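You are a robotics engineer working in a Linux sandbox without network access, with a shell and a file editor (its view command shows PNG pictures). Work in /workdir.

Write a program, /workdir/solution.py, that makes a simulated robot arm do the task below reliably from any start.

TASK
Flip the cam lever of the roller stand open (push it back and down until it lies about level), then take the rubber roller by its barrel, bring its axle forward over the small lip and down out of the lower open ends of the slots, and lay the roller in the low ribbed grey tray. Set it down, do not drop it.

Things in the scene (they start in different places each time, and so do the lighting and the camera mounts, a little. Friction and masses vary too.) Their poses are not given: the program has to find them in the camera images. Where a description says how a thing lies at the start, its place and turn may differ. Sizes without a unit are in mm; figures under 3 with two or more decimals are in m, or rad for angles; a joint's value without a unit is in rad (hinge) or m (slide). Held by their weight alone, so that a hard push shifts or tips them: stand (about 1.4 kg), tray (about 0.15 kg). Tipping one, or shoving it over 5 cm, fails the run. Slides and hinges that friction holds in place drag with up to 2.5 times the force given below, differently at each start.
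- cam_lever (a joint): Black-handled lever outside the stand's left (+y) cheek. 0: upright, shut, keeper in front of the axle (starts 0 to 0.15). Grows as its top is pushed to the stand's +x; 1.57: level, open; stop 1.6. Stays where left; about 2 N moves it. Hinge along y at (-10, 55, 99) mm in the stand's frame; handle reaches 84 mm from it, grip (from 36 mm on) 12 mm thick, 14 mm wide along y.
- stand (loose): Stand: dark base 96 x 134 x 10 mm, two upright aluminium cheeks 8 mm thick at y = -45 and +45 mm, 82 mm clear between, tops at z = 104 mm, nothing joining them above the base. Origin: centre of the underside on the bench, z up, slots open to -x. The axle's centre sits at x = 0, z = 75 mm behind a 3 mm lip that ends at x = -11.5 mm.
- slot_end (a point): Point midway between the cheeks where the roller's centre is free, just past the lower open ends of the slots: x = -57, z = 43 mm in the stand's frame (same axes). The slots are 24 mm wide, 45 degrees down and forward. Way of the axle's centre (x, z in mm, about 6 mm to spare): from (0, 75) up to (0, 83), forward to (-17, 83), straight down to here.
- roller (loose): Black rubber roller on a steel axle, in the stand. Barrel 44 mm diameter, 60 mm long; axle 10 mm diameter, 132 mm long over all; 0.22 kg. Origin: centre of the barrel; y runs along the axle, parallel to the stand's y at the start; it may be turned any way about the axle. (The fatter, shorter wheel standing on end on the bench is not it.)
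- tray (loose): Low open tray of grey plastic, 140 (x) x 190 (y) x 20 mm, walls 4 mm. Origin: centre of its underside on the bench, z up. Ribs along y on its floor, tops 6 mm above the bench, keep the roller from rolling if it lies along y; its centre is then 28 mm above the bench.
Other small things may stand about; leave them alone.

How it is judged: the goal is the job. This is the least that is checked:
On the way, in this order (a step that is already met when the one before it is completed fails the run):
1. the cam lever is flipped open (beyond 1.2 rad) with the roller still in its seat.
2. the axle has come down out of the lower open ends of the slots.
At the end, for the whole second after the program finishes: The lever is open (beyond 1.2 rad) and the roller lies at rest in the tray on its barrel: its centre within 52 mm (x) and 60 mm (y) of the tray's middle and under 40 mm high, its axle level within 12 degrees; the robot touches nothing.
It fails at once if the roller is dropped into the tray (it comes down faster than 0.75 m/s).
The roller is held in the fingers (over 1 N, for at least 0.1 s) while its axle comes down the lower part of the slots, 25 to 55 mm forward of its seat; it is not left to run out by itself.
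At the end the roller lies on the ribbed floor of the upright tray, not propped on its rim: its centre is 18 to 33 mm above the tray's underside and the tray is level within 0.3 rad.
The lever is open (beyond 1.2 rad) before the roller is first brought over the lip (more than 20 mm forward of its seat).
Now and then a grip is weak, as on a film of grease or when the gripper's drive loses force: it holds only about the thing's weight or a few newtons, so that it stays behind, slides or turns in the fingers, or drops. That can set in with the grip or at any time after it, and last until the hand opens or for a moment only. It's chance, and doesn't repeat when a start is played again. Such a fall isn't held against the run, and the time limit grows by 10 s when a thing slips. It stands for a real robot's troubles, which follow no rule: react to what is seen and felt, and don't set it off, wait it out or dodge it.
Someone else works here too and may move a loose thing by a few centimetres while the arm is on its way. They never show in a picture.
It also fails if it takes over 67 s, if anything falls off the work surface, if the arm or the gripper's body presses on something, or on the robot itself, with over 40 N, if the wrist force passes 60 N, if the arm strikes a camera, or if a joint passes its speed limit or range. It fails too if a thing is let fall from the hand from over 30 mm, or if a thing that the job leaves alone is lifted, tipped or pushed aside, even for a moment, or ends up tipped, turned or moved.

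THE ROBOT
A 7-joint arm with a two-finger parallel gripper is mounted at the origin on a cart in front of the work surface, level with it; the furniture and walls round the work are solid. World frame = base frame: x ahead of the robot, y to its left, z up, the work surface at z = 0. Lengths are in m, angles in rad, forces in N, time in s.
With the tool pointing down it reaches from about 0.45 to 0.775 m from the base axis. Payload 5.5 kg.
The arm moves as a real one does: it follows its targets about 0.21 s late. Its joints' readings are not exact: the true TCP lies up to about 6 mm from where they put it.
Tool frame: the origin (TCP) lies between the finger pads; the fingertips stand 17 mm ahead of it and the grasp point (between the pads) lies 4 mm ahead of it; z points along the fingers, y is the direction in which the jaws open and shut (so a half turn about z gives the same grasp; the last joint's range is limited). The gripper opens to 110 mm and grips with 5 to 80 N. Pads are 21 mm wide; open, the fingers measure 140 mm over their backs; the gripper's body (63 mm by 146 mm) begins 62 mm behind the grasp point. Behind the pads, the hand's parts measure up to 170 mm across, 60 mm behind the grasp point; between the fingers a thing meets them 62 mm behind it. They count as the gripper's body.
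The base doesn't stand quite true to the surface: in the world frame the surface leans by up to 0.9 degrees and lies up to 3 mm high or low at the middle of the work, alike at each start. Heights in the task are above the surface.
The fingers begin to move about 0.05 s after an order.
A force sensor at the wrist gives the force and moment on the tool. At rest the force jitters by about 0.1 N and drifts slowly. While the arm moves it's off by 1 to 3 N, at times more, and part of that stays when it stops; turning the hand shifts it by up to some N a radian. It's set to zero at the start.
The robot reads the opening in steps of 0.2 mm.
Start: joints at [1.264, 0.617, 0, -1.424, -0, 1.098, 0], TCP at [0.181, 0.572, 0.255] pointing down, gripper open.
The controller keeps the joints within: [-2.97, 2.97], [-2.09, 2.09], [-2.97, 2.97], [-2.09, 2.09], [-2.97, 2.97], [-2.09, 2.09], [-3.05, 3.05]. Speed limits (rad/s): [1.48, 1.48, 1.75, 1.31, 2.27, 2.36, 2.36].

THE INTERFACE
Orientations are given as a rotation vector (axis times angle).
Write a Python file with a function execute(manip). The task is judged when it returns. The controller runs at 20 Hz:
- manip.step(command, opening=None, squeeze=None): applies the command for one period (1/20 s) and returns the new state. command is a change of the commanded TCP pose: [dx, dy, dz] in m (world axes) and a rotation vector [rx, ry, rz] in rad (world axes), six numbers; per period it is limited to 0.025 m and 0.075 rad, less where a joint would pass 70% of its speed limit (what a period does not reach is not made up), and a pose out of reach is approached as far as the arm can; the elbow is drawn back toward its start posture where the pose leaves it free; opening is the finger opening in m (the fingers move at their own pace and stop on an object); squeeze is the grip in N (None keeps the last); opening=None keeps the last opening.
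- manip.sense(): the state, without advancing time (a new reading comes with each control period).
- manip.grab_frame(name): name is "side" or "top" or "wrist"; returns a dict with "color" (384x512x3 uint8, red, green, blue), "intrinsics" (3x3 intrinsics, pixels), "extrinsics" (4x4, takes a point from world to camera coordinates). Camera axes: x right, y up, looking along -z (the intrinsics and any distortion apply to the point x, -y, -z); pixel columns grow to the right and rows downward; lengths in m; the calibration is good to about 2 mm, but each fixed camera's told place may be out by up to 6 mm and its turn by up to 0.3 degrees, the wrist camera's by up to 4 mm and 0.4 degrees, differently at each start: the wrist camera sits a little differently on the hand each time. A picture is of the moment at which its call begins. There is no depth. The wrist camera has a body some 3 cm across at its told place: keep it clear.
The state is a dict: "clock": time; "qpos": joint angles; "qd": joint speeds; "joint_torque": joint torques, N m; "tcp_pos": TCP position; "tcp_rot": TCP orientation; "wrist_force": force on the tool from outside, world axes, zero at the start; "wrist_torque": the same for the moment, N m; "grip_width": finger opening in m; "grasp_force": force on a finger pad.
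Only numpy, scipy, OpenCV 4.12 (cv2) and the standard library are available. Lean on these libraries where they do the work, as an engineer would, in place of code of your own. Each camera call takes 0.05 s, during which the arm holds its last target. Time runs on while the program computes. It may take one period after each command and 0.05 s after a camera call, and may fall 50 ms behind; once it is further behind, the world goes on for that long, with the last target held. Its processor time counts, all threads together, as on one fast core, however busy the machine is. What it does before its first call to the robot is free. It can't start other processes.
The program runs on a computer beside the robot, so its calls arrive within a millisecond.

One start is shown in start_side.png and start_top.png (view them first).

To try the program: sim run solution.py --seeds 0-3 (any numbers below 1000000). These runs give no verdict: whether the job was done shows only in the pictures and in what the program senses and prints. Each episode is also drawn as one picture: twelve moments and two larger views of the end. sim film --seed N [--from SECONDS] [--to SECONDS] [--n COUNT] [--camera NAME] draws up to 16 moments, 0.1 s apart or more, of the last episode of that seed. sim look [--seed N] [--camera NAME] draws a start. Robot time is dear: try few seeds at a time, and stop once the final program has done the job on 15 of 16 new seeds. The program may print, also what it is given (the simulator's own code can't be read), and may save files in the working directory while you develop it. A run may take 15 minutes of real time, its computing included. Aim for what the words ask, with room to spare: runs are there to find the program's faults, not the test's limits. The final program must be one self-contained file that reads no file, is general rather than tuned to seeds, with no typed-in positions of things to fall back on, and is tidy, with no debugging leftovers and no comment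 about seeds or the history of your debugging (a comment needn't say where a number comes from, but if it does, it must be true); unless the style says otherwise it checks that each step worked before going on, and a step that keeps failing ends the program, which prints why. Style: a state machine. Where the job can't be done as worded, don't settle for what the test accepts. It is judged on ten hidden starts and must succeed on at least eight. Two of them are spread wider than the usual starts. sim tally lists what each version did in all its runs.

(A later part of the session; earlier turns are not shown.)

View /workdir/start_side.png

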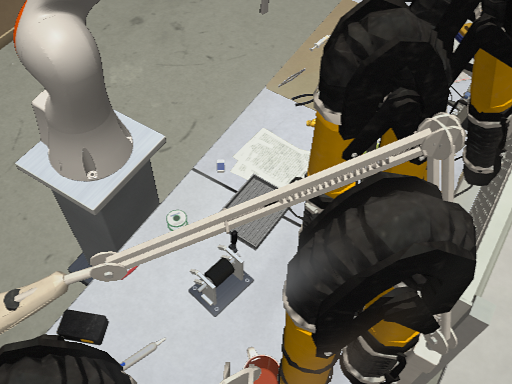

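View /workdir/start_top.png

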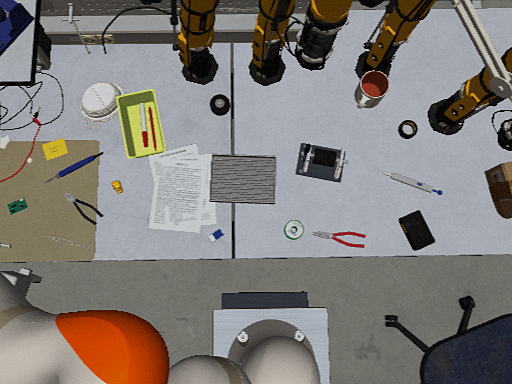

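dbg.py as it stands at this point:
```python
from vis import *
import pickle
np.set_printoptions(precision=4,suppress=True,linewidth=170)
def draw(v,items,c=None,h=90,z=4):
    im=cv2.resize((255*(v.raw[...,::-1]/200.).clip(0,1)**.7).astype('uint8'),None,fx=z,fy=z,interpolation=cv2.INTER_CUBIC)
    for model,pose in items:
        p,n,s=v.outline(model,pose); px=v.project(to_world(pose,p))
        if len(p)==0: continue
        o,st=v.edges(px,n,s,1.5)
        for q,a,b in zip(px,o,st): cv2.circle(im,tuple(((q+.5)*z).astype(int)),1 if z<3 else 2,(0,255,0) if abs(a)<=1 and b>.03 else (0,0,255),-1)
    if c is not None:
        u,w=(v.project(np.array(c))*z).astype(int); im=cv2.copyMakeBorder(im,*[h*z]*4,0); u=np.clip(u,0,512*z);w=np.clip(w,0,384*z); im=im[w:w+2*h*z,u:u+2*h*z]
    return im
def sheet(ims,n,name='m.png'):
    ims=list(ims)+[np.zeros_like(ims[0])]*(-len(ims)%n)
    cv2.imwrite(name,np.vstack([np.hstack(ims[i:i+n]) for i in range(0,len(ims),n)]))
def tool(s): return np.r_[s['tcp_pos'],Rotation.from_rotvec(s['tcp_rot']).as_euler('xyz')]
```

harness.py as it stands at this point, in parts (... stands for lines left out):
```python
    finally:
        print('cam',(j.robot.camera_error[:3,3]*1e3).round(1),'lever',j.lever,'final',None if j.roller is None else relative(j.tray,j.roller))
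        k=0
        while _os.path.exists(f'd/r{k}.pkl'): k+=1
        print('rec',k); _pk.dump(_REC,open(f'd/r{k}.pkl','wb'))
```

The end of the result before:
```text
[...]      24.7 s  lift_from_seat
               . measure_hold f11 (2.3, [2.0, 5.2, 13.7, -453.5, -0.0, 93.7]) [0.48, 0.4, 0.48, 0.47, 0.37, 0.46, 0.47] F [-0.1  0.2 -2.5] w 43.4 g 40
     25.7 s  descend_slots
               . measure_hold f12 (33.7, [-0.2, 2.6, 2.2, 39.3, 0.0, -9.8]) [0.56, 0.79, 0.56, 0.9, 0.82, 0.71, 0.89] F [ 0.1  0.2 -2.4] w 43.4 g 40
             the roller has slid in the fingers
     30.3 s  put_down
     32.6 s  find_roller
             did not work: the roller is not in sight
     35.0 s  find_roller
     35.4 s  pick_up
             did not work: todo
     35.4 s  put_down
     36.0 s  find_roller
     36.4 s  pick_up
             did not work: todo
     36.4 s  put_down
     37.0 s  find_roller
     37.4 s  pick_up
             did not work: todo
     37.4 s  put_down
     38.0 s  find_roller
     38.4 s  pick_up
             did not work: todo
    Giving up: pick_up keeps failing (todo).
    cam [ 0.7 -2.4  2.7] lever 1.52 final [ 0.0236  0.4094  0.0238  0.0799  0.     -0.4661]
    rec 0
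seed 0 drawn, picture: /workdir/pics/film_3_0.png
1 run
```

```bash
cd /workdir; cat > dbg.py <<'E'
from solution import *
import pickle,sys
np.set_printoptions(precision=4,suppress=True,linewidth=170)
def load(k): return pickle.load(open(f'd/r{k}.pkl','rb'))
def handpose(s): return compose(make_pose(s['tcp_pos'],Rotation.from_rotvec(s['tcp_rot'])),HAND_IN_TOOL)
def view_of(R,i):
    n,f,s,ce=R['frames'][i]
    if n=='top': v=View(f)
    else:
        hp=handpose(s);H=matrix(hp);v=View(f,H@ce@np.linalg.inv(H))
        for sh in hand_shapes(s['grip_width']): v.cover(v.hidden,to_world(hp,sh))
    v.raw=f['color'];return v
def draw(v,items,z=2):
    im=cv2.resize((255*(v.raw[...,::-1]/220.).clip(0,1)**.7).astype('uint8'),None,fx=z,fy=z,interpolation=cv2.INTER_CUBIC)
    for model,pose in items:
        if pose is None: continue
        model=[Part(*p) for p in model]
        p,n,s=v.outline(model,pose)
        if len(p)==0: continue
        px=v.project(to_world(pose,p));o,st=v.edges(px,n,s,1.5)
        for q,a,b in zip(px,o,st): cv2.circle(im,tuple(((q+.5)*z).astype(int)),0 if z<2 else 1,(0,255,0) if abs(a)<=1 and b>.03 else (0,0,255),-1)
    return im
def sheet(ims,n,name='m.png'):
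    ims=list(ims)+[np.zeros_like(ims[0])]*(-len(ims)%n)
    cv2.imwrite(name,np.vstack([np.hstack(ims[i:i+n]) for i in range(0,len(ims),n)]))
def show(k,i,z=2):
    R=load(k);v=view_of(R,i);best={}
    for j,m,r,cam,hid in R['fits']:
        key=(len(m),len(m[0][0]))
        if j==i and r[1]>=best.get(key,(0,0,-1))[2]: best[key]=(m,r[0],r[1],cam)
    for b in best.values(): v.camera=b[3]
    im=draw(v,[b[:2] for b in best.values()],z);cv2.putText(im,f'{k}:{i}',(5,20),0,.7,(0,255,255),2);return im
def steps(k,a,b):
    for s,c,o in load(k)['steps']:
        if a<=s['clock']<=b: print('%.2f'%s['clock'],(handpose(s)[:3]*1e3).round(1),(c[:3]*1e3).round(1),s['wrist_force'].round(1),s['wrist_torque'].round(2),'%.1f %.1f'%(s['grip_width']*1e3,s['grasp_force']))
if __name__=='__main__':
    it=[tuple(map(int,a.split(':'))) for a in sys.argv[1:]]
    sheet([show(k,i,2 if len(it)<=6 else 1) for k,i in it],2 if len(it)<=6 else 4)
E
python3 dbg.py 0:5 0:6 0:7 0:12 0:13 0:14; python3 -c "
from dbg import *
steps(0,4.8,8);print();steps(0,13.3,17);print();steps(0,25.7,33)"
```

View /workdir/m.png

```text
4.83 [582.7 240.  183.4] [-0.2 -0.7 -1. ] [-0.   0.1  0.1] [-0.   -0.01  0.  ] 0.5 0.0
4.88 [582.6 239.8 183.1] [ 1.4 -0.6  0.2] [ 0.  -0.   0.3] [ 0.01 -0.   -0.  ] 0.5 0.0
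4.93 [582.6 239.5 182.7] [ 1.9 -0.7  0.3] [-0.1  0.6  0. ] [ 0.01  0.02 -0.01] 0.5 0.0
4.98 [582.9 239.1 182.4] [ 2.3 -0.8  0.4] [-0.2  0.2 -0. ] [0.01 0.03 0.  ] 0.5 0.0
5.03 [583.7 238.5 182.2] [ 2.3 -0.8  0.1] [-0.4  0.1 -0.5] [ 0.    0.02 -0.01] 0.5 0.0
5.08 [585.1 238.  182.3] [ 2.3 -0.8  0.1] [-0.4  0.1 -0.6] [0.01 0.02 0.  ] 0.5 0.0
5.13 [586.8 237.3 182.3] [ 2.3 -0.8 -0. ] [-1.2 -0.1 -0.9] [ 0.01  0.01 -0.  ] 0.5 0.0
5.18 [588.7 236.6 182.5] [ 2.3 -0.8 -0.3] [-0.5 -0.9 -0.4] [-0.01  0.01  0.  ] 0.5 0.0
5.23 [590.7 235.8 182.5] [ 2.3 -0.8 -0.3] [-0.  -0.5  0.1] [ 0.01 -0.   -0.  ] 0.5 0.0
5.28 [592.8 235.  182.5] [ 2.3 -0.8 -0.4] [-1.4  0.4  1.7] [ 0.12  0.31 -0.01] 0.5 0.9
5.33 [595.  234.3 182.4] [ 2.3 -0.8 -0.5] [-1.6  0.7  1.5] [ 0.1   0.3  -0.01] 0.5 0.9
5.38 [597.2 233.5 182.2] [ 2.3 -0.8 -0.5] [-1.8  1.   2. ] [0.1  0.28 0.01] 0.5 0.9
5.43 [599.5 232.7 181.9] [ 2.2 -0.8 -0.7] [-1.6  0.6  2. ] [ 0.1   0.26 -0.  ] 0.5 0.9
5.48 [601.8 231.9 181.5] [ 2.2 -0.8 -0.7] [-1.8  0.1  2.3] [ 0.11  0.24 -0.01] 0.5 0.9
5.53 [604.  231.1 181. ] [ 2.2 -0.8 -0.8] [-1.2  0.4  2.7] [ 0.1   0.23 -0.  ] 0.5 0.9
5.58 [606.3 230.3 180.5] [ 2.1 -0.8 -0.9] [-1.7  0.6  2.7] [ 0.09  0.22 -0.01] 0.5 0.9
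5.63 [608.5 229.5 179.8] [ 2.1 -0.8 -0.9] [-1.9  1.   2.3] [0.09 0.2  0.  ] 0.5 0.9
5.68 [610.7 228.7 179.1] [ 2.1 -0.7 -1.1] [-0.7  1.   3. ] [0.08 0.19 0.  ] 0.5 0.9
5.73 [612.9 227.9 178.3] [ 2.1 -0.7 -1.1] [-0.3  0.1  3.2] [0.07 0.17 0.01] 0.5 0.9
5.78 [615.1 227.1 177.4] [ 2.  -0.7 -1.2] [-0.8 -0.3  2.9] [0.07 0.13 0.01] 0.5 0.9
5.83 [617.2 226.4 176.4] [ 2.  -0.7 -1.3] [-0.6  0.1  2.2] [0.07 0.13 0.01] 0.5 0.9
5.88 [619.3 225.7 175.4] [ 2.  -0.7 -1.3] [-0.6 -0.1  3.2] [ 0.06  0.1  -0.  ] 0.5 0.9
5.93 [621.3 224.9 174.3] [ 1.9 -0.7 -1.4] [0.1 0.6 3.2] [ 0.04  0.09 -0.  ] 0.5 0.9
5.98 [623.4 224.2 173.1] [ 1.8 -0.7 -1.5] [-0.1  0.6  3.1] [0.05 0.08 0.  ] 0.5 0.9
6.03 [625.4 223.5 171.8] [ 1.8 -0.6 -1.5] [-0.4  0.4  2.8] [0.04 0.06 0.  ] 0.5 0.9
6.08 [627.3 222.8 170.5] [ 1.7 -0.6 -1.6] [-0.4  1.   2.4] [0.03 0.04 0.  ] 0.5 0.9
6.13 [629.2 222.2 169.1] [ 1.7 -0.6 -1.6] [-0.8  0.2  2.6] [ 0.03  0.03 -0.01] 0.5 0.9
6.18 [631.  221.5 167.6] [ 1.6 -0.6 -1.8] [-0.5  0.2  3.3] [0.01 0.   0.01] 0.5 0.9
6.23 [632.8 220.8 166. ] [ 1.6 -0.6 -1.8] [-0.7 -0.2  2.8] [ 0.01 -0.02  0.  ] 0.5 0.9
6.28 [634.6 220.3 164.4] [ 1.5 -0.5 -1.9] [-0.9  0.1  2.8] [ 0.   -0.03 -0.  ] 0.5 0.9
6.33 [636.2 219.6 162.7] [ 1.4 -0.5 -1.9] [-0.6 -0.2  3.3] [ 0.   -0.07  0.  ] 0.5 0.9
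6.38 [637.9 219.1 161.1] [ 1.4 -0.5 -2. ] [ 0.1 -0.   2.8] [ 0.   -0.08  0.  ] 0.5 0.9
6.43 [639.4 218.5 159.2] [ 1.3 -0.5 -2. ] [-0.3  0.1  2.4] [-0.01 -0.09  0.01] 0.5 0.9
6.48 [640.9 217.9 157.3] [ 1.3 -0.5 -2. ] [-0.3 -0.2  2.6] [-0.01 -0.11  0.  ] 0.5 0.9
6.53 [642.4 217.4 155.4] [ 1.3 -0.5 -2. ] [-0.4 -0.6  2.8] [-0.03 -0.12 -0.  ] 0.5 0.9
6.58 [643.7 217.  153.5] [ 1.3 -0.5 -2. ] [-0.1 -0.4  2.5] [-0.03 -0.15 -0.  ] 0.5 0.9
6.63 [645.1 216.5 151.4] [ 1.3 -0.4 -2.1] [ 0.5 -0.   2.7] [-0.03 -0.19  0.02] 0.5 0.9
6.68 [646.5 216.  149.5] [ 1.1 -0.4 -2.1] [ 1.7 -0.1  3.1] [-0.03 -0.21 -0.  ] 0.5 0.9
6.73 [647.8 215.5 147.5] [ 1.1 -0.4 -2.1] [ 0.4 -0.1  2.5] [-0.01 -0.16 -0.  ] 0.5 0.9
6.78 [649.  215.1 145.4] [ 1.  -0.3 -2.2] [-0.1 -0.   1.8] [ 0.02 -0.09 -0.  ] 0.5 0.9
6.83 [650.2 214.7 143.3] [ 1.  -0.3 -2.2] [0.2 0.1 2.1] [ 0.07 -0.01  0.01] 0.5 0.8
6.88 [651.3 214.3 141.1] [ 0.8 -0.3 -2.3] [-0.2  0.8  2.4] [0.12 0.09 0.01] 0.5 0.8
6.93 [652.3 213.9 138.9] [ 0.8 -0.3 -2.3] [-1.2  1.1  1.9] [0.17 0.23 0.01] 0.5 0.8
6.98 [653.2 213.6 136.7] [ 0.7 -0.3 -2.3] [-1.6  1.2  1.4] [0.21 0.32 0.  ] 0.5 0.7
7.03 [654.1 213.2 134.4] [ 0.6 -0.2 -2.4] [-1.3  0.3  1.3] [0.17 0.34 0.  ] 0.5 0.7
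7.08 [655.  212.9 132.1] [ 0.6 -0.2 -2.4] [-1.5  0.9  1.5] [ 0.13  0.3  -0.  ] 0.5 0.7
7.13 [655.7 212.6 129.8] [ 0.3 -0.1 -2. ] [-2.   1.1  2.1] [ 0.12  0.3  -0.  ] 0.5 0.7
7.18 [656.5 212.5 127.5] [ 0.3 -0.1 -1.6] [-1.8  1.2  1.7] [0.13 0.28 0.  ] 0.5 0.7
7.23 [657.  212.2 125.3] [ 0.2 -0.1 -1.2] [-1.4  1.5  0.9] [0.13 0.26 0.  ] 0.5 0.7
7.28 [657.5 212.  123.3] [ 0.1 -0.  -0.8] [-1.2  0.6  0.9] [0.12 0.26 0.01] 0.5 0.7
7.33 [657.9 211.9 121.5] [ 0.1 -0.  -0.4] [-1.   0.3  1. ] [0.1  0.24 0.  ] 0.5 0.7
7.38 [658.1 211.8 120.1] [0. 0. 0.] [-1.3  0.7  1.3] [0.1  0.23 0.  ] 0.5 0.7
7.43 [658.4 211.8 119. ] [0. 0. 0.] [-1.8  0.9  2. ] [ 0.13  0.36 -0.01] 0.5 1.1
7.48 [658.5 211.7 118.2] [0. 0. 0.] [-2.4  0.8  4.9] [ 0.13  0.57 -0.  ] 0.5 2.8
7.53 [658.5 211.7 118. ] [0. 0. 0.] [-6.3  0.1 15.5] [-0.01  1.52  0.03] 0.5 7.8
7.58 [658.6 211.7 117.9] [-0.3  0.1  1. ] [-6.4 -0.5 18.6] [-0.11  1.63  0.01] 0.5 9.3
7.63 [658.7 211.8 117.9] [0. 0. 0.] [-6.4 -0.6 17.9] [-0.13  1.56  0.02] 0.5 8.9
7.68 [658.6 211.7 117.9] [0. 0. 0.] [-5.5 -0.6 13.9] [-0.16  1.31  0.03] 0.5 6.9
7.73 [658.7 211.7 118. ] [0. 0. 0.] [-4.1 -0.4 11.1] [-0.13  1.01  0.02] 0.5 5.5
7.78 [658.6 211.8 118.1] [0. 0. 0.] [-3.1 -0.3  9. ] [-0.12  0.8   0.01] 0.5 4.6
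7.83 [658.6 211.7 118.1] [0. 0. 0.] [-2.6 -0.3  8. ] [-0.1   0.66  0.01] 0.5 4.0
7.88 [658.6 211.7 118.1] [0. 0. 0.] [-2.1 -0.3  7.2] [-0.1   0.56  0.01] 0.5 3.6
7.93 [658.6 211.7 118.1] [-0.  -0.   2.5] [-1.8 -0.2  6.7] [-0.08  0.51  0.01] 0.5 3.3
7.98 [658.6 211.7 118.3] [-0.  -0.   4.9] [-0.4  0.   1.7] [-0.02  0.11  0.01] 0.5 1.1

13.33 [602.8 171.5  73.6] [0. 0. 0.] [-0.1 -0.1 -0.3] [-0.01  0.   -0.01] 70.0 0.0
13.38 [602.8 171.6  72.8] [0. 0. 0.] [-0.   0.  -0.3] [-0.   -0.    0.01] 70.0 0.0
13.43 [602.8 171.6  72.2] [0. 0. 0.] [-0.4  0.3  0.2] [ 0.  0. -0.] 70.0 0.0
13.48 [602.8 171.6  71.9] [0. 0. 0.] [-0.5  0.3 -0. ] [0. 0. 0.] 70.0 0.0
13.53 [602.9 171.6  71.8] [0. 0. 0.] [-0.3  0.4 -0.1] [ 0.01 -0.01  0.  ] 70.0 0.0
13.58 [602.9 171.6  71.6] [0. 0. 0.] [-0.2  0.2  0. ] [ 0.01  0.01 -0.01] 70.0 0.0
13.63 [602.9 171.6  71.5] [0. 0. 0.] [-0.3  0.2 -0. ] [-0.01  0.   -0.01] 70.0 0.0
13.68 [602.8 171.6  71.5] [0. 0. 0.] [-0.1  0.2  0.1] [-0.01 -0.01 -0.  ] 70.0 0.0
13.73 [602.9 171.6  71.5] [0. 0. 0.] [-0.2  0.2  0.1] [-0.01 -0.01 -0.01] 70.0 0.0
13.78 [602.9 171.6  71.5] [0. 0. 0.] [-0.2  0.2  0.2] [-0.    0.01 -0.  ] 70.0 0.0
13.83 [602.9 171.6  71.5] [0. 0. 0.] [-0.3  0.1  0.1] [ 0.   -0.    0.01] 70.0 0.0
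13.88 [602.9 171.6  71.4] [0. 0. 0.] [-0.2  0.1  0. ] [-0.01 -0.   -0.  ] 70.0 0.0
13.93 [602.9 171.6  71.4] [0. 0. 0.] [-0.2  0.2  0.2] [ 0.    0.   -0.01] 70.0 0.0
13.98 [602.9 171.6  71.4] [0. 0. 0.] [-0.2  0.1  0.2] [-0.01 -0.   -0.  ] 70.0 0.0
14.03 [602.9 171.6  71.5] [0. 0. 0.] [-0.2  0.2  0.1] [ 0.01  0.   -0.  ] 70.0 0.0
14.08 [602.8 171.6  71.4] [0. 0. 0.] [-0.2  0.1  0.1] [ 0. -0.  0.] 70.0 0.0
14.13 [602.9 171.6  71.4] [0. 0. 0.] [-0.2  0.2  0.1] [0.   0.   0.01] 67.5 0.0
14.18 [602.9 171.6  71.4] [0. 0. 0.] [-0.2  0.1  0.2] [-0.01 -0.    0.01] 64.0 0.0
14.23 [602.8 171.6  71.4] [0. 0. 0.] [-0.2  0.1  0.2] [-0.01  0.    0.01] 60.4 0.0
14.28 [602.9 171.6  71.4] [0. 0. 0.] [-0.2  0.2  0.1] [-0.   -0.01  0.  ] 56.5 0.0
14.33 [602.9 171.6  71.4] [0. 0. 0.] [-0.2  0.2  0.1] [-0.  0.  0.] 52.7 0.0
14.38 [602.9 171.6  71.4] [0. 0. 0.] [-0.2  0.1  0. ] [-0.    0.01  0.  ] 48.8 0.0
14.43 [602.9 171.6  71.5] [0. 0. 0.] [-1.2  0.1  0.1] [-0.    0.12  0.  ] 45.0 0.2
14.48 [602.8 171.6  71.4] [0. 0. 0.] [-0.4  0.4 -0.1] [ 0.04  0.03 -0.01] 43.4 40.0
14.53 [602.8 171.6  71.4] [0. 0. 0.] [-0.2  0.3  0.1] [0.03 0.02 0.  ] 43.4 40.0
14.58 [602.8 171.7  71.4] [0. 0. 0.] [-0.2  0.4 -0. ] [ 0.04  0.02 -0.01] 43.4 40.0
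14.63 [602.8 171.6  71.4] [0. 0. 0.] [-0.3  0.2 -0. ] [ 0.03  0.02 -0.01] 43.4 40.0
14.68 [602.9 171.6  71.4] [0. 0. 0.] [-0.3  0.4  0.1] [ 0.04  0.02 -0.01] 43.4 40.0
14.73 [602.8 171.6  71.4] [0. 0. 0.] [-0.2  0.3  0. ] [ 0.03  0.02 -0.02] 43.4 40.0
14.78 [602.9 171.7  71.4] [0. 0. 0.] [-0.3  0.3  0. ] [ 0.03  0.02 -0.01] 43.4 40.0
14.88 [602.8 171.6  71.4] [0.  0.  0.3] [-0.4  0.3 -0. ] [ 0.03  0.02 -0.01] 43.4 40.0
14.93 [602.8 171.6  71.5] [0.  0.  0.5] [-0.3  0.3 -0.5] [ 0.03  0.01 -0.01] 43.4 40.0
14.98 [602.8 171.6  71.5] [0.  0.  0.8] [-0.2  0.2 -2.4] [ 0.   -0.02 -0.  ] 43.4 40.0
15.03 [602.8 171.6  71.7] [0.  0.  1.1] [-0.3 -0.  -2.7] [-0.01  0.01  0.  ] 43.4 40.0
15.08 [602.8 171.6  72.1] [0.  0.  1.3] [-0.4  0.4 -2.6] [-0.01 -0.   -0.  ] 43.4 40.0
15.13 [602.8 171.6  72.7] [0.  0.  1.3] [-0.8  0.3 -2.7] [-0.01  0.01 -0.  ] 43.4 40.0
15.18 [602.8 171.6  73.6] [0.  0.  1.1] [-0.2  0.4 -2.7] [-0.01 -0.01 -0.  ] 43.4 40.0
15.23 [602.8 171.6  74.6] [0.  0.  0.8] [ 0.1  0.2 -2.8] [-0.02  0.   -0.01] 43.4 40.0
15.28 [602.8 171.6  75.6] [0.  0.  0.5] [-0.   0.2 -2.6] [-0.01 -0.01 -0.  ] 43.4 40.0
15.33 [602.8 171.6  76.6] [0.  0.  0.3] [-0.3  0.2 -2.9] [-0. -0.  0.] 43.4 40.0
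15.38 [602.8 171.6  77.4] [0. 0. 0.] [-0.  -0.3 -2.4] [-0.02  0.01  0.  ] 43.4 40.0
15.43 [602.8 171.6  78.1] [0. 0. 0.] [ 0.  -0.  -2.5] [-0.02 -0.   -0.  ] 43.4 40.0
15.48 [602.8 171.5  78.5] [0. 0. 0.] [-0.3  0.  -2.3] [-0.01  0.01  0.  ] 43.4 40.0
15.53 [602.8 171.6  78.8] [0. 0. 0.] [-0.3 -0.1 -2.6] [-0.01  0.    0.  ] 43.4 40.0
15.58 [602.8 171.6  79. ] [0. 0. 0.] [-0.1 -0.2 -2.6] [-0.01 -0.   -0.01] 43.4 40.0
15.63 [602.8 171.6  79.1] [0. 0. 0.] [ 0.  -0.  -2.6] [-0.01  0.    0.  ] 43.4 40.0
15.68 [602.8 171.6  79.2] [0. 0. 0.] [ 0.2  0.  -2.7] [-0.01 -0.    0.01] 43.4 40.0
15.73 [602.8 171.6  79.3] [0. 0. 0.] [ 0.1  0.1 -2.6] [-0.01 -0.01  0.  ] 43.4 40.0
15.83 [602.8 171.6  79.3] [0. 0. 0.] [ 0.   0.1 -2.6] [-0.01  0.01  0.  ] 43.4 40.0
15.88 [602.8 171.6  79.3] [0. 0. 0.] [ 0.1  0.  -2.7] [-0.01 -0.    0.01] 43.4 40.0
15.93 [602.8 171.5  79.3] [ 0.   0.  -0.6] [ 0.1  0.1 -2.6] [-0.02 -0.   -0.01] 43.4 40.0
15.98 [602.8 171.6  79.3] [ 0.   0.  -0.6] [ 0.1  0.1 -2.5] [-0.01 -0.01 -0.  ] 43.4 40.0
16.03 [602.8 171.6  79.1] [ 0.   0.  -0.6] [ 0.2 -0.  -2.5] [-0.02 -0.01  0.01] 43.4 40.0
16.08 [602.8 171.6  78.8] [ 0.   0.  -0.6] [ 0.3 -0.1 -2.7] [-0.02  0.   -0.  ] 43.4 40.0
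16.13 [602.8 171.6  78.4] [ 0.   0.  -0.6] [ 0.1  0.1 -2.8] [-0.01 -0.   -0.  ] 43.4 40.0
16.18 [602.8 171.6  77.9] [ 0.   0.  -0.6] [-0.1 -0.  -2.5] [-0.01 -0.    0.  ] 43.4 40.0
16.23 [602.8 171.6  77.4] [ 0.   0.  -0.6] [ 0.   0.  -2.8] [-0.01 -0.    0.  ] 43.4 40.0
16.28 [602.8 171.6  76.8] [ 0.   0.  -0.6] [-0.  -0.1 -2.5] [-0. -0.  0.] 43.4 40.0
16.33 [602.8 171.6  76.2] [ 0.   0.  -0.6] [ 0.   0.  -2.4] [-0.01 -0.    0.  ] 43.4 40.0
16.38 [602.8 171.6  75.7] [ 0.   0.  -0.6] [-0.5 -0.2 -2.4] [-0.01  0.01  0.01] 43.4 40.0
16.43 [602.8 171.6  75.1] [ 0.   0.  -0.6] [-0.5 -0.4 -2.4] [-0.02 -0.    0.01] 43.4 40.0
16.48 [602.8 171.6  74.5] [ 0.   0.  -0.6] [ 0.2  0.1 -2.6] [-0.02 -0.01  0.01] 43.4 40.0
16.53 [602.8 171.6  73.9] [ 0.   0.  -0.6] [-0.1  0.3 -2.3] [ 0.   -0.01  0.  ] 43.4 40.0
16.58 [602.8 171.6  73.3] [0. 0. 0.] [-0.1  0.1 -2.6] [-0.01 -0.01  0.  ] 43.4 40.0
16.63 [602.8 171.6  72.7] [0. 0. 0.] [ 0.1  0.2 -2.7] [-0. -0.  0.] 43.4 40.0
16.68 [602.7 171.5  72.3] [0. 0. 0.] [-0.4  0.3 -2.6] [-0.01  0.01  0.  ] 43.4 40.0
16.73 [602.7 171.6  72. ] [0. 0. 0.] [-0.1  0.4 -2.5] [-0.01  0.   -0.  ] 43.4 40.0
16.78 [602.8 171.6  71.8] [0. 0. 0.] [-0.1  0.2 -2.6] [-0.01  0.01 -0.  ] 43.4 40.0
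16.83 [602.8 171.6  71.7] [0. 0. 0.] [-0.   0.2 -2.6] [-0.   -0.01  0.01] 43.4 40.0
16.88 [602.8 171.6  71.6] [0. 0. 0.] [ 0.1  0.1 -2.5] [-0.  0. -0.] 43.4 40.0
16.93 [602.8 171.5  71.6] [0. 0. 0.] [ 0.2  0.  -0. ] [ 0.   -0.01  0.  ] 44.8 0.0
16.98 [602.8 171.6  71.7] [0. 0. 0.] [0.1 0.1 0.1] [-0.01 -0.01 -0.  ] 46.6 0.0

25.78 [602.8 171.5  79.3] [-0.3  0.1  0. ] [ 0.1  0.3 -2.5] [-0.02 -0.01 -0.  ] 43.4 40.0
25.83 [602.8 171.5  79.3] [-0.5  0.2  0. ] [ 0.1  0.1 -2.4] [-0.01 -0.01  0.01] 43.4 40.0
25.88 [602.7 171.6  79.4] [-0.8  0.3  0. ] [ 0.1  0.2 -2.4] [-0.02 -0.01  0.01] 43.4 40.0
25.93 [602.4 171.6  79.3] [-1.1  0.4  0. ] [ 0.3 -0.1 -2.4] [-0.01 -0.01 -0.  ] 43.4 40.0
25.98 [602.  171.8  79.3] [-1.3  0.5  0. ] [ 0.1  0.1 -2.2] [-0.02 -0.02  0.01] 43.4 40.0
26.03 [601.4 171.9  79.4] [-1.6  0.6  0. ] [ 0.3 -0.3 -2.2] [-0.02 -0.03  0.01] 43.4 40.0
26.08 [600.5 172.3  79.3] [-1.6  0.6  0. ] [ 0.  -0.2 -1.7] [-0.01 -0.02  0.  ] 43.4 40.0
26.13 [599.3 172.7  79.3] [-1.6  0.6  0. ] [ 0.6 -0.2 -2.7] [-0.02 -0.04  0.01] 43.4 40.0
26.18 [598.1 173.2  79.3] [-1.6  0.6  0. ] [-0.  -0.2 -2.7] [-0.01 -0.02  0.  ] 43.4 40.0
26.23 [596.7 173.7  79.3] [-1.6  0.6  0. ] [-0.  -0.1 -2.5] [-0.01 -0.01 -0.  ] 43.4 40.0
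26.28 [595.2 174.1  79.3] [-1.6  0.6  0. ] [-0.2  0.4 -2.5] [-0.02 -0.01  0.01] 43.4 40.0
26.33 [593.7 174.7  79.3] [-1.6  0.6  0. ] [ 0.4 -0.4 -2.4] [-0.01 -0.01  0.01] 43.4 40.0
26.38 [592.2 175.3  79.3] [-1.3  0.5 -0.7] [ 0.1 -1.  -2.5] [-0.02 -0.01  0.  ] 43.4 40.0
26.43 [590.6 175.9  79.3] [-1.1  0.4 -1.2] [ 0.1 -0.7 -2.4] [-0.01  0.01  0.  ] 43.4 40.0
26.48 [589.1 176.5  79.1] [-1.1  0.4 -1.2] [ 0.1  0.1 -1.8] [-0.02 -0.    0.  ] 43.4 40.0
26.53 [587.7 176.9  78.5] [-1.1  0.4 -1.2] [ 0.2  0.4 -2.7] [-0.    0.    0.01] 43.4 40.0
26.58 [586.4 177.4  77.8] [-1.1  0.4 -1.2] [ 0.  -0.2 -2.1] [-0.02  0.   -0.  ] 43.4 40.0
26.63 [585.1 177.8  76.9] [-1.1  0.4 -1.2] [-0.4  0.6 -2.4] [-0.01  0.    0.  ] 43.4 40.0
26.68 [583.9 178.3  75.9] [-1.1  0.4 -1.2] [-0.3  0.5 -2.3] [-0.01  0.    0.  ] 43.4 40.0
26.73 [582.7 178.8  74.7] [-1.1  0.4 -1.2] [-0.3 -0.4 -2.5] [-0.01 -0.01  0.  ] 43.4 40.0
26.78 [581.6 179.2  73.6] [-1.1  0.4 -1.2] [-0.3 -0.4 -2.6] [-0.01 -0.    0.  ] 43.4 40.0
26.83 [580.4 179.5  72.4] [-1.1  0.4 -1.2] [-1.   0.  -2.7] [-0.01 -0.01 -0.  ] 43.4 40.0
26.88 [579.3 180.   71.3] [-1.1  0.4 -1.2] [-0.5  0.3 -2.6] [-0.02 -0.    0.  ] 43.4 40.0
26.93 [578.1 180.3  70. ] [-1.1  0.4 -1.2] [ 0.   0.2 -2.6] [-0.02 -0.01  0.  ] 43.4 40.0
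26.98 [577.  180.8  68.9] [-1.1  0.4 -1.2] [-0.7 -0.4 -2.5] [-0.01 -0.01  0.  ] 43.4 40.0
27.03 [575.8 181.2  67.6] [-1.1  0.4 -1.2] [-0.1 -0.2 -2.2] [-0.01 -0.01  0.01] 43.4 40.0
27.08 [574.7 181.6  66.5] [-1.1  0.4 -1.2] [ 0.7 -0.2 -2.4] [-0.01 -0.01 -0.  ] 43.4 40.0
27.13 [573.6 182.   65.3] [-1.1  0.4 -1.2] [ 0.3  0.2 -2.4] [-0.01 -0.    0.01] 43.4 40.0
27.18 [572.4 182.4  64. ] [-1.1  0.4 -1.2] [-0.2 -0.1 -1.9] [-0.01 -0.01  0.01] 43.4 40.0
27.23 [571.3 182.8  62.8] [-1.1  0.4 -1.2] [ 0.2  0.3 -2.9] [-0.01 -0.01  0.01] 43.4 40.0
27.28 [570.2 183.2  61.7] [-1.1  0.4 -1.2] [ 0.6  0.  -3. ] [-0.   -0.01  0.01] 43.4 40.0
27.33 [569.  183.6  60.4] [-1.1  0.4 -1.2] [ 0.4  0.5 -3. ] [-0.01 -0.01  0.  ] 43.4 40.0
27.38 [567.9 184.1  59.2] [-1.1  0.4 -1.2] [ 0.   0.  -3.1] [-0.01 -0.    0.01] 43.4 40.0
27.43 [566.7 184.5  58. ] [-1.1  0.4 -1.2] [ 0.1 -0.1 -2.2] [ 0.   -0.01  0.  ] 43.4 40.0
27.48 [565.6 184.9  56.8] [-1.1  0.4 -1.2] [-0.1  0.4 -1.9] [-0. -0. -0.] 43.4 40.0
27.53 [564.4 185.3  55.6] [-1.1  0.4 -1.2] [ 0.4  0.2 -2.1] [-0.01 -0.01  0.  ] 43.4 40.0
27.58 [563.3 185.7  54.4] [-1.1  0.4 -1.2] [ 0.1  0.6 -2.3] [-0.01 -0.    0.  ] 43.4 40.0
27.63 [562.2 186.1  53.2] [-1.1  0.4 -1.2] [-0.3  0.3 -1.9] [-0. -0.  0.] 43.4 40.0
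27.68 [561.1 186.5  52. ] [-1.1  0.4 -1.2] [-0.3 -0.1 -3.2] [-0.  0.  0.] 43.4 40.0
27.73 [559.9 186.9  50.7] [-1.1  0.4 -1.2] [-0.1 -0.1 -2.6] [-0.    0.    0.01] 43.4 40.0
27.78 [558.8 187.3  49.6] [-1.1  0.4 -1.2] [-0.2  0.7 -2.2] [-0.01  0.   -0.  ] 43.4 40.0
27.83 [557.6 187.7  48.3] [-1.1  0.4 -1.2] [-0.2  0.5 -2.4] [ 0.   -0.01 -0.01] 43.4 40.0
27.88 [556.5 188.1  47.1] [-1.1  0.4 -1.2] [ 0.1 -0.1 -2.6] [-0.   -0.01 -0.  ] 43.4 40.0
27.93 [555.4 188.6  45.9] [-0.9  0.3 -1. ] [-0.4 -0.5 -2.7] [-0.    0.02 -0.  ] 43.4 40.0
27.98 [554.2 188.9  44.7] [-0.8  0.3 -0.8] [-0.  -0.1 -2.5] [-0.01  0.   -0.01] 43.4 40.0
28.03 [553.2 189.3  43.6] [-0.6  0.2 -0.6] [ 0.3  0.4 -2.1] [-0.01 -0.    0.01] 43.4 40.0
28.08 [552.2 189.8  42.6] [-0.4  0.1 -0.4] [ 0.4  0.1 -2.3] [ 0.   -0.02 -0.  ] 43.4 40.0
28.13 [551.3 190.   41.6] [-0.2  0.1 -0.2] [-0.   0.6 -2.6] [0.   0.01 0.01] 43.4 40.0
28.18 [550.6 190.2  40.9] [0. 0. 0.] [-0.3  0.3 -2.9] [-0.01  0.01 -0.  ] 43.4 40.0
28.23 [550.1 190.4  40.4] [0. 0. 0.] [-0.5  0.3 -2.9] [-0.    0.    0.01] 43.4 40.0
28.28 [549.8 190.6  40. ] [0. 0. 0.] [-0.4  0.2 -2.6] [-0.01  0.01 -0.  ] 43.4 40.0
28.33 [549.5 190.7  39.8] [0. 0. 0.] [-0.1  0.4 -2.5] [-0.01 -0.    0.01] 43.4 40.0
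28.38 [549.4 190.7  39.6] [0. 0. 0.] [ 0.1  0.2 -2.4] [-0.   -0.01  0.01] 43.4 40.0
28.43 [549.3 190.8  39.5] [0. 0. 0.] [-0.1  0.1 -2.5] [-0.01 -0.01  0.  ] 43.4 40.0
28.48 [549.2 190.7  39.4] [0. 0. 0.] [-0.   0.1 -2.4] [-0.01 -0.01 -0.  ] 43.4 40.0
28.53 [549.2 190.7  39.4] [0. 0. 0.] [ 0.1  0.1 -2.4] [-0.01  0.    0.  ] 43.4 40.0
28.58 [549.2 190.7  39.4] [0. 0. 0.] [ 0.2  0.1 -2.5] [ 0.   -0.02  0.01] 43.4 40.0
28.63 [549.2 190.8  39.4] [0. 0. 0.] [ 0.2  0.1 -2.5] [-0.01 -0.    0.  ] 43.4 40.0
28.68 [549.2 190.8  39.4] [-0.3  0.1  0. ] [ 0.2  0.1 -2.5] [-0.01 -0.01  0.  ] 43.4 40.0
28.73 [549.1 190.8  39.3] [-0.5  0.2  0. ] [ 0.2  0.2 -2.5] [-0.02 -0.01  0.01] 43.4 40.0
28.78 [549.1 190.8  39.4] [-0.8  0.3  0. ] [ 0.1  0.  -2.4] [-0.01 -0.02  0.  ] 43.4 40.0
28.83 [548.8 190.9  39.3] [-1.   0.4  0. ] [ 0.3 -0.2 -2.6] [-0.01 -0.02  0.  ] 43.4 40.0
28.88 [548.4 191.   39.3] [-1.3  0.5  0. ] [-0.2 -0.2 -2.4] [-0.01 -0.02 -0.  ] 43.4 40.0
28.93 [547.8 191.2  39.3] [-1.5  0.6  0. ] [ 0.6  0.2 -2.3] [-0.01 -0.03  0.  ] 43.4 40.0
28.98 [547.  191.6  39.3] [-1.5  0.6  0. ] [ 0.7  0.1 -2.4] [-0.02 -0.04 -0.  ] 43.4 40.0
29.03 [545.9 191.9  39.3] [-1.5  0.6  0. ] [ 0.3  0.4 -2.3] [-0.01 -0.02  0.01] 43.4 40.0
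29.08 [544.7 192.4  39.4] [-1.5  0.6  0. ] [ 0.3  0.2 -2.2] [-0.01 -0.02  0.  ] 43.4 40.0
29.13 [543.3 192.9  39.4] [-1.5  0.6  0. ] [ 0.8  0.  -2.3] [-0.01 -0.01  0.  ] 43.4 40.0
29.18 [541.9 193.4  39.4] [-1.5  0.6  0. ] [ 0.2 -0.4 -2.6] [-0.01 -0.01 -0.01] 43.4 40.0
29.23 [540.5 193.9  39.4] [-1.5  0.6  0. ] [ 0.1 -0.8 -3. ] [-0.01 -0.01  0.  ] 43.4 40.0
29.28 [538.9 194.5  39.4] [-1.5  0.6  0. ] [-0.6 -0.2 -2.7] [-0.01 -0.    0.  ] 43.4 40.0
29.33 [537.4 195.   39.3] [-1.5  0.6  0. ] [ 0.4  0.2 -1.8] [-0.01 -0.01  0.01] 43.4 40.0
29.38 [535.9 195.6  39.3] [-1.5  0.6  0. ] [-0.1 -0.1 -2.3] [-0.01 -0.01 -0.01] 43.4 40.0
29.43 [534.3 196.1  39.3] [-1.5  0.6  0. ] [ 0.  -0.1 -1.9] [-0.   -0.01 -0.  ] 43.4 40.0
29.48 [532.8 196.6  39.3] [-1.5  0.6  0. ] [ 0.3  0.5 -2.8] [-0.01 -0.01  0.  ] 43.4 40.0
29.53 [531.3 197.3  39.4] [-1.3  0.5  0. ] [-0.1  1.1 -3.3] [-0.   -0.01  0.  ] 43.4 40.0
29.58 [529.7 197.8  39.3] [-1.   0.4  0. ] [-0.6  0.6 -2.6] [-0.  0.  0.] 43.4 40.0
29.63 [528.2 198.3  39.3] [-0.8  0.3  0. ] [-0.4  0.4 -3.4] [-0.01  0.    0.  ] 43.4 40.0
29.68 [526.9 198.8  39.3] [-0.5  0.2  0. ] [-0.4  0.3 -3.2] [-0.01  0.   -0.01] 43.4 40.0
29.73 [525.8 199.2  39.3] [-0.3  0.1  0. ] [-0.3  0.4 -2.8] [-0.    0.01 -0.  ] 43.4 40.0
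29.78 [524.9 199.6  39.4] [0. 0. 0.] [-0.2  0.9 -2.2] [0.01 0.01 0.  ] 43.4 40.0
29.83 [524.1 199.8  39.3] [0. 0. 0.] [-0.1  0.6 -2.6] [ 0.  0. -0.] 43.4 40.0
29.88 [523.6 200.   39.4] [0. 0. 0.] [ 0.   0.3 -2.7] [0.   0.01 0.  ] 43.4 40.0
29.93 [523.3 200.1  39.3] [0. 0. 0.] [-0.   0.5 -2.6] [-0.01 -0.    0.  ] 43.4 40.0
29.98 [523.1 200.2  39.4] [0. 0. 0.] [ 0.2  0.4 -2.5] [-0.   -0.01  0.  ] 43.4 40.0
30.03 [523.  200.2  39.4] [0. 0. 0.] [-0.   0.1 -2.5] [-0.01 -0.01  0.01] 43.4 40.0
30.08 [522.9 200.2  39.3] [0. 0. 0.] [ 0.1  0.2 -2.4] [-0.   -0.01  0.  ] 43.4 40.0
30.13 [522.8 200.2  39.3] [0. 0. 0.] [-0.1  0.2 -2.5] [-0.01 -0.01 -0.01] 43.4 40.0
30.18 [522.8 200.3  39.4] [0. 0. 0.] [ 0.1  0.1 -2.3] [-0.   -0.02  0.  ] 43.4 40.0
30.23 [522.9 200.2  39.4] [0. 0. 0.] [ 0.   0.2 -2.5] [-0.   -0.01  0.01] 43.4 40.0
30.28 [522.8 200.3  39.3] [0. 0. 0.] [ 0.1  0.2 -2.4] [-0.01 -0.    0.01] 43.4 40.0
30.38 [522.9 200.3  39.4] [0. 0. 0.] [ 0.1  0.2 -2.6] [-0.   -0.01  0.01] 43.4 40.0
30.43 [522.8 200.2  39.4] [0. 0. 0.] [ 0.1  0.  -2.4] [-0.02 -0.01  0.  ] 43.4 40.0
30.48 [522.8 200.2  39.3] [ 0.   0.  -0.6] [ 0.1  0.2 -2.4] [-0.   -0.01 -0.  ] 43.4 40.0
30.53 [522.8 200.3  39.3] [ 0.   0.  -0.6] [ 0.1  0.1 -2.1] [-0.01 -0.01 -0.  ] 43.4 40.0
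30.58 [522.8 200.3  39.1] [ 0.   0.  -0.6] [ 0.2 -0.  -2.4] [-0.01 -0.01  0.01] 43.4 40.0
30.63 [522.8 200.2  38.8] [ 0.   0.  -0.6] [-0.2 -0.  -2.5] [-0.01 -0.01 -0.  ] 43.4 40.0
30.68 [522.8 200.3  38.4] [ 0.   0.  -0.6] [-0.1  0.1 -2. ] [-0.01 -0.01 -0.  ] 43.4 40.0
30.73 [522.8 200.3  37.9] [ 0.   0.  -0.6] [-0.3  0.4 -2.2] [-0.01  0.    0.01] 43.4 40.0
30.78 [522.8 200.2  37.4] [ 0.   0.  -0.6] [-0.1  0.6 -2.3] [-0.   -0.01 -0.  ] 43.4 40.0
30.83 [522.8 200.3  36.9] [ 0.   0.  -0.6] [ 0.4  0.4 -2.3] [-0.01 -0.01 -0.  ] 43.4 40.0
30.88 [522.8 200.3  36.3] [ 0.   0.  -0.6] [-0.   0.2 -2.2] [-0.   -0.01 -0.01] 43.4 40.0
30.93 [522.8 200.2  35.7] [ 0.   0.  -0.6] [-0.1 -0.  -2. ] [-0.01 -0.   -0.  ] 43.4 40.0
30.98 [522.8 200.3  35.1] [ 0.   0.  -0.6] [-0.1  0.1 -2.1] [-0.01 -0.    0.  ] 43.4 40.0
31.03 [522.8 200.3  34.5] [ 0.   0.  -0.6] [-0.1  0.  -2.5] [-0.02 -0.    0.  ] 43.4 40.0
31.08 [522.8 200.3  33.9] [ 0.   0.  -0.6] [ 0.1 -0.  -2.2] [-0.02 -0.    0.01] 43.4 40.0
31.13 [522.8 200.3  33.3] [ 0.   0.  -0.6] [ 0.  -0.1 -2.2] [-0.02 -0.01 -0.  ] 43.4 40.0
31.18 [522.8 200.3  32.7] [ 0.   0.  -0.6] [ 0.   0.2 -2.3] [-0.01 -0.01 -0.01] 43.4 40.0
31.23 [522.8 200.3  32.1] [ 0.   0.  -0.6] [ 0.4  0.5 -2.5] [-0.01 -0.02  0.01] 43.4 40.0
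31.28 [522.8 200.3  31.5] [ 0.   0.  -0.6] [ 0.1  0.7 -2.7] [-0.01 -0.02 -0.01] 43.4 40.0
31.33 [522.8 200.3  30.9] [ 0.   0.  -0.6] [ 0.1  0.2 -2.1] [-0.01 -0.    0.01] 43.4 40.0
31.38 [522.8 200.2  30.3] [ 0.   0.  -0.6] [-0.   0.2 -2.5] [-0.01 -0.    0.  ] 43.4 40.0
31.43 [522.8 200.3  29.7] [ 0.   0.  -0.6] [-0.  -0.3 -2.1] [ 0.   -0.01  0.01] 43.4 40.0
31.48 [522.8 200.3  29.1] [ 0.   0.  -0.6] [-0.3  0.1 -1.9] [-0.02 -0.01 -0.  ] 43.4 40.0
31.53 [522.8 200.3  28.5] [ 0.   0.  -0.6] [ 0.2  0.2 -2. ] [-0.01 -0.    0.  ] 43.4 40.0
31.58 [522.8 200.2  27.9] [ 0.   0.  -0.6] [-0.3  0.2 -2.4] [-0.  0. -0.] 43.4 40.0
31.63 [522.8 200.3  27.3] [ 0.   0.  -0.6] [-0.1  0.5 -2.2] [-0.01 -0.01  0.  ] 43.4 40.0
31.68 [522.8 200.3  26.7] [ 0.   0.  -0.6] [ 0.1  0.4 -2.3] [-0.01 -0.01 -0.  ] 43.4 40.0
31.73 [522.8 200.2  26.1] [0. 0. 0.] [ 0.   0.5 -2. ] [-0.01 -0.01  0.01] 43.4 40.0
31.78 [522.8 200.3  25.5] [0. 0. 0.] [ 0.3  0.4 -2.5] [-0.01 -0.    0.  ] 43.4 40.0
31.83 [522.8 200.2  25.1] [0. 0. 0.] [ 0.   0.5 -2.6] [-0.01 -0.01  0.01] 43.4 40.0
31.88 [522.8 200.3  24.9] [0. 0. 0.] [-0.   0.3 -2.5] [-0.01 -0.01  0.  ] 43.4 40.0
31.93 [522.8 200.3  24.6] [0. 0. 0.] [-0.   0.1 -2.5] [-0.01 -0.    0.01] 43.4 40.0
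31.98 [522.8 200.2  24.5] [0. 0. 0.] [ 0.1  0.2 -2.3] [-0.01 -0.02  0.  ] 43.4 40.0
32.03 [522.8 200.3  24.5] [0. 0. 0.] [ 0.1  0.2 -2.3] [-0.02 -0.01  0.  ] 43.4 40.0
32.08 [522.8 200.2  24.4] [0. 0. 0.] [0.2 0.2 0.2] [-0.01 -0.01  0.01] 44.8 0.0
32.13 [522.9 200.3  24.4] [0. 0. 0.] [0.1 0.2 0.3] [-0.01 -0.02  0.01] 46.6 0.0
32.18 [522.9 200.3  24.4] [0. 0. 0.] [0.2 0.1 0.2] [-0.   -0.01 -0.  ] 48.5 0.0
32.23 [522.9 200.3  24.5] [0. 0. 0.] [0.2 0.2 0.2] [ 0.   -0.02 -0.01] 50.6 0.0
32.28 [522.9 200.3  24.4] [0. 0. 0.] [0.2 0.2 0.2] [-0.   -0.02 -0.  ] 52.7 0.0
32.33 [522.9 200.3  24.4] [0. 0. 0.] [0.1 0.2 0.2] [-0.   -0.01  0.01] 54.8 0.0
32.38 [522.9 200.3  24.4] [0. 0. 0.] [0.1 0.2 0.1] [ 0.01 -0.01 -0.  ] 56.9 0.0
32.43 [522.9 200.3  24.4] [0. 0. 0.] [0.1 0.1 0.2] [-0.   -0.01  0.01] 58.8 0.0
32.48 [522.9 200.3  24.4] [0. 0. 0.] [0.1 0.2 0.2] [-0.   -0.02 -0.  ] 59.7 0.0
32.53 [522.9 200.3  24.5] [0. 0. 0.] [0.2 0.1 0.2] [-0.01 -0.02  0.01] 59.9 0.0
32.58 [522.8 200.3  24.4] [0. 0. 0.] [0.2 0.2 0.3] [-0.01 -0.02  0.02] 60.0 0.0
32.63 [522.9 200.3  24.5] [0.  0.  1.2] [0.2 0.1 0.2] [-0.01 -0.01 -0.  ] 60.0 0.0
32.68 [522.9 200.3  24.5] [0.  0.  2.4] [ 0.1  0.2 -0. ] [-0.   -0.01 -0.  ] 60.0 0.0
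32.73 [522.9 200.2  25. ] [0.  0.  3.6] [ 0.3  0.3 -0.3] [ 0.   -0.02  0.01] 60.0 0.0
32.78 [522.8 200.3  26. ] [0.  0.  4.8] [0.1 0.1 0.1] [-0.   -0.01 -0.  ] 60.0 0.0
32.83 [522.8 200.3  28. ] [0.  0.  6.1] [ 0.  -0.1 -0.7] [-0.   -0.    0.01] 60.0 0.0
32.88 [522.8 200.2  30.8] [0.  0.  7.3] [ 0.5 -0.6 -1.4] [-0.   -0.01 -0.  ] 60.0 0.0
32.93 [522.8 200.3  34.7] [0.  0.  7.3] [-0.  -0.7 -1.5] [ 0. -0.  0.] 60.0 0.0
32.98 [522.9 200.3  39.8] [0.  0.  7.3] [ 0.1  0.2 -1.1] [-0.01 -0.02  0.  ] 60.0 0.0
```

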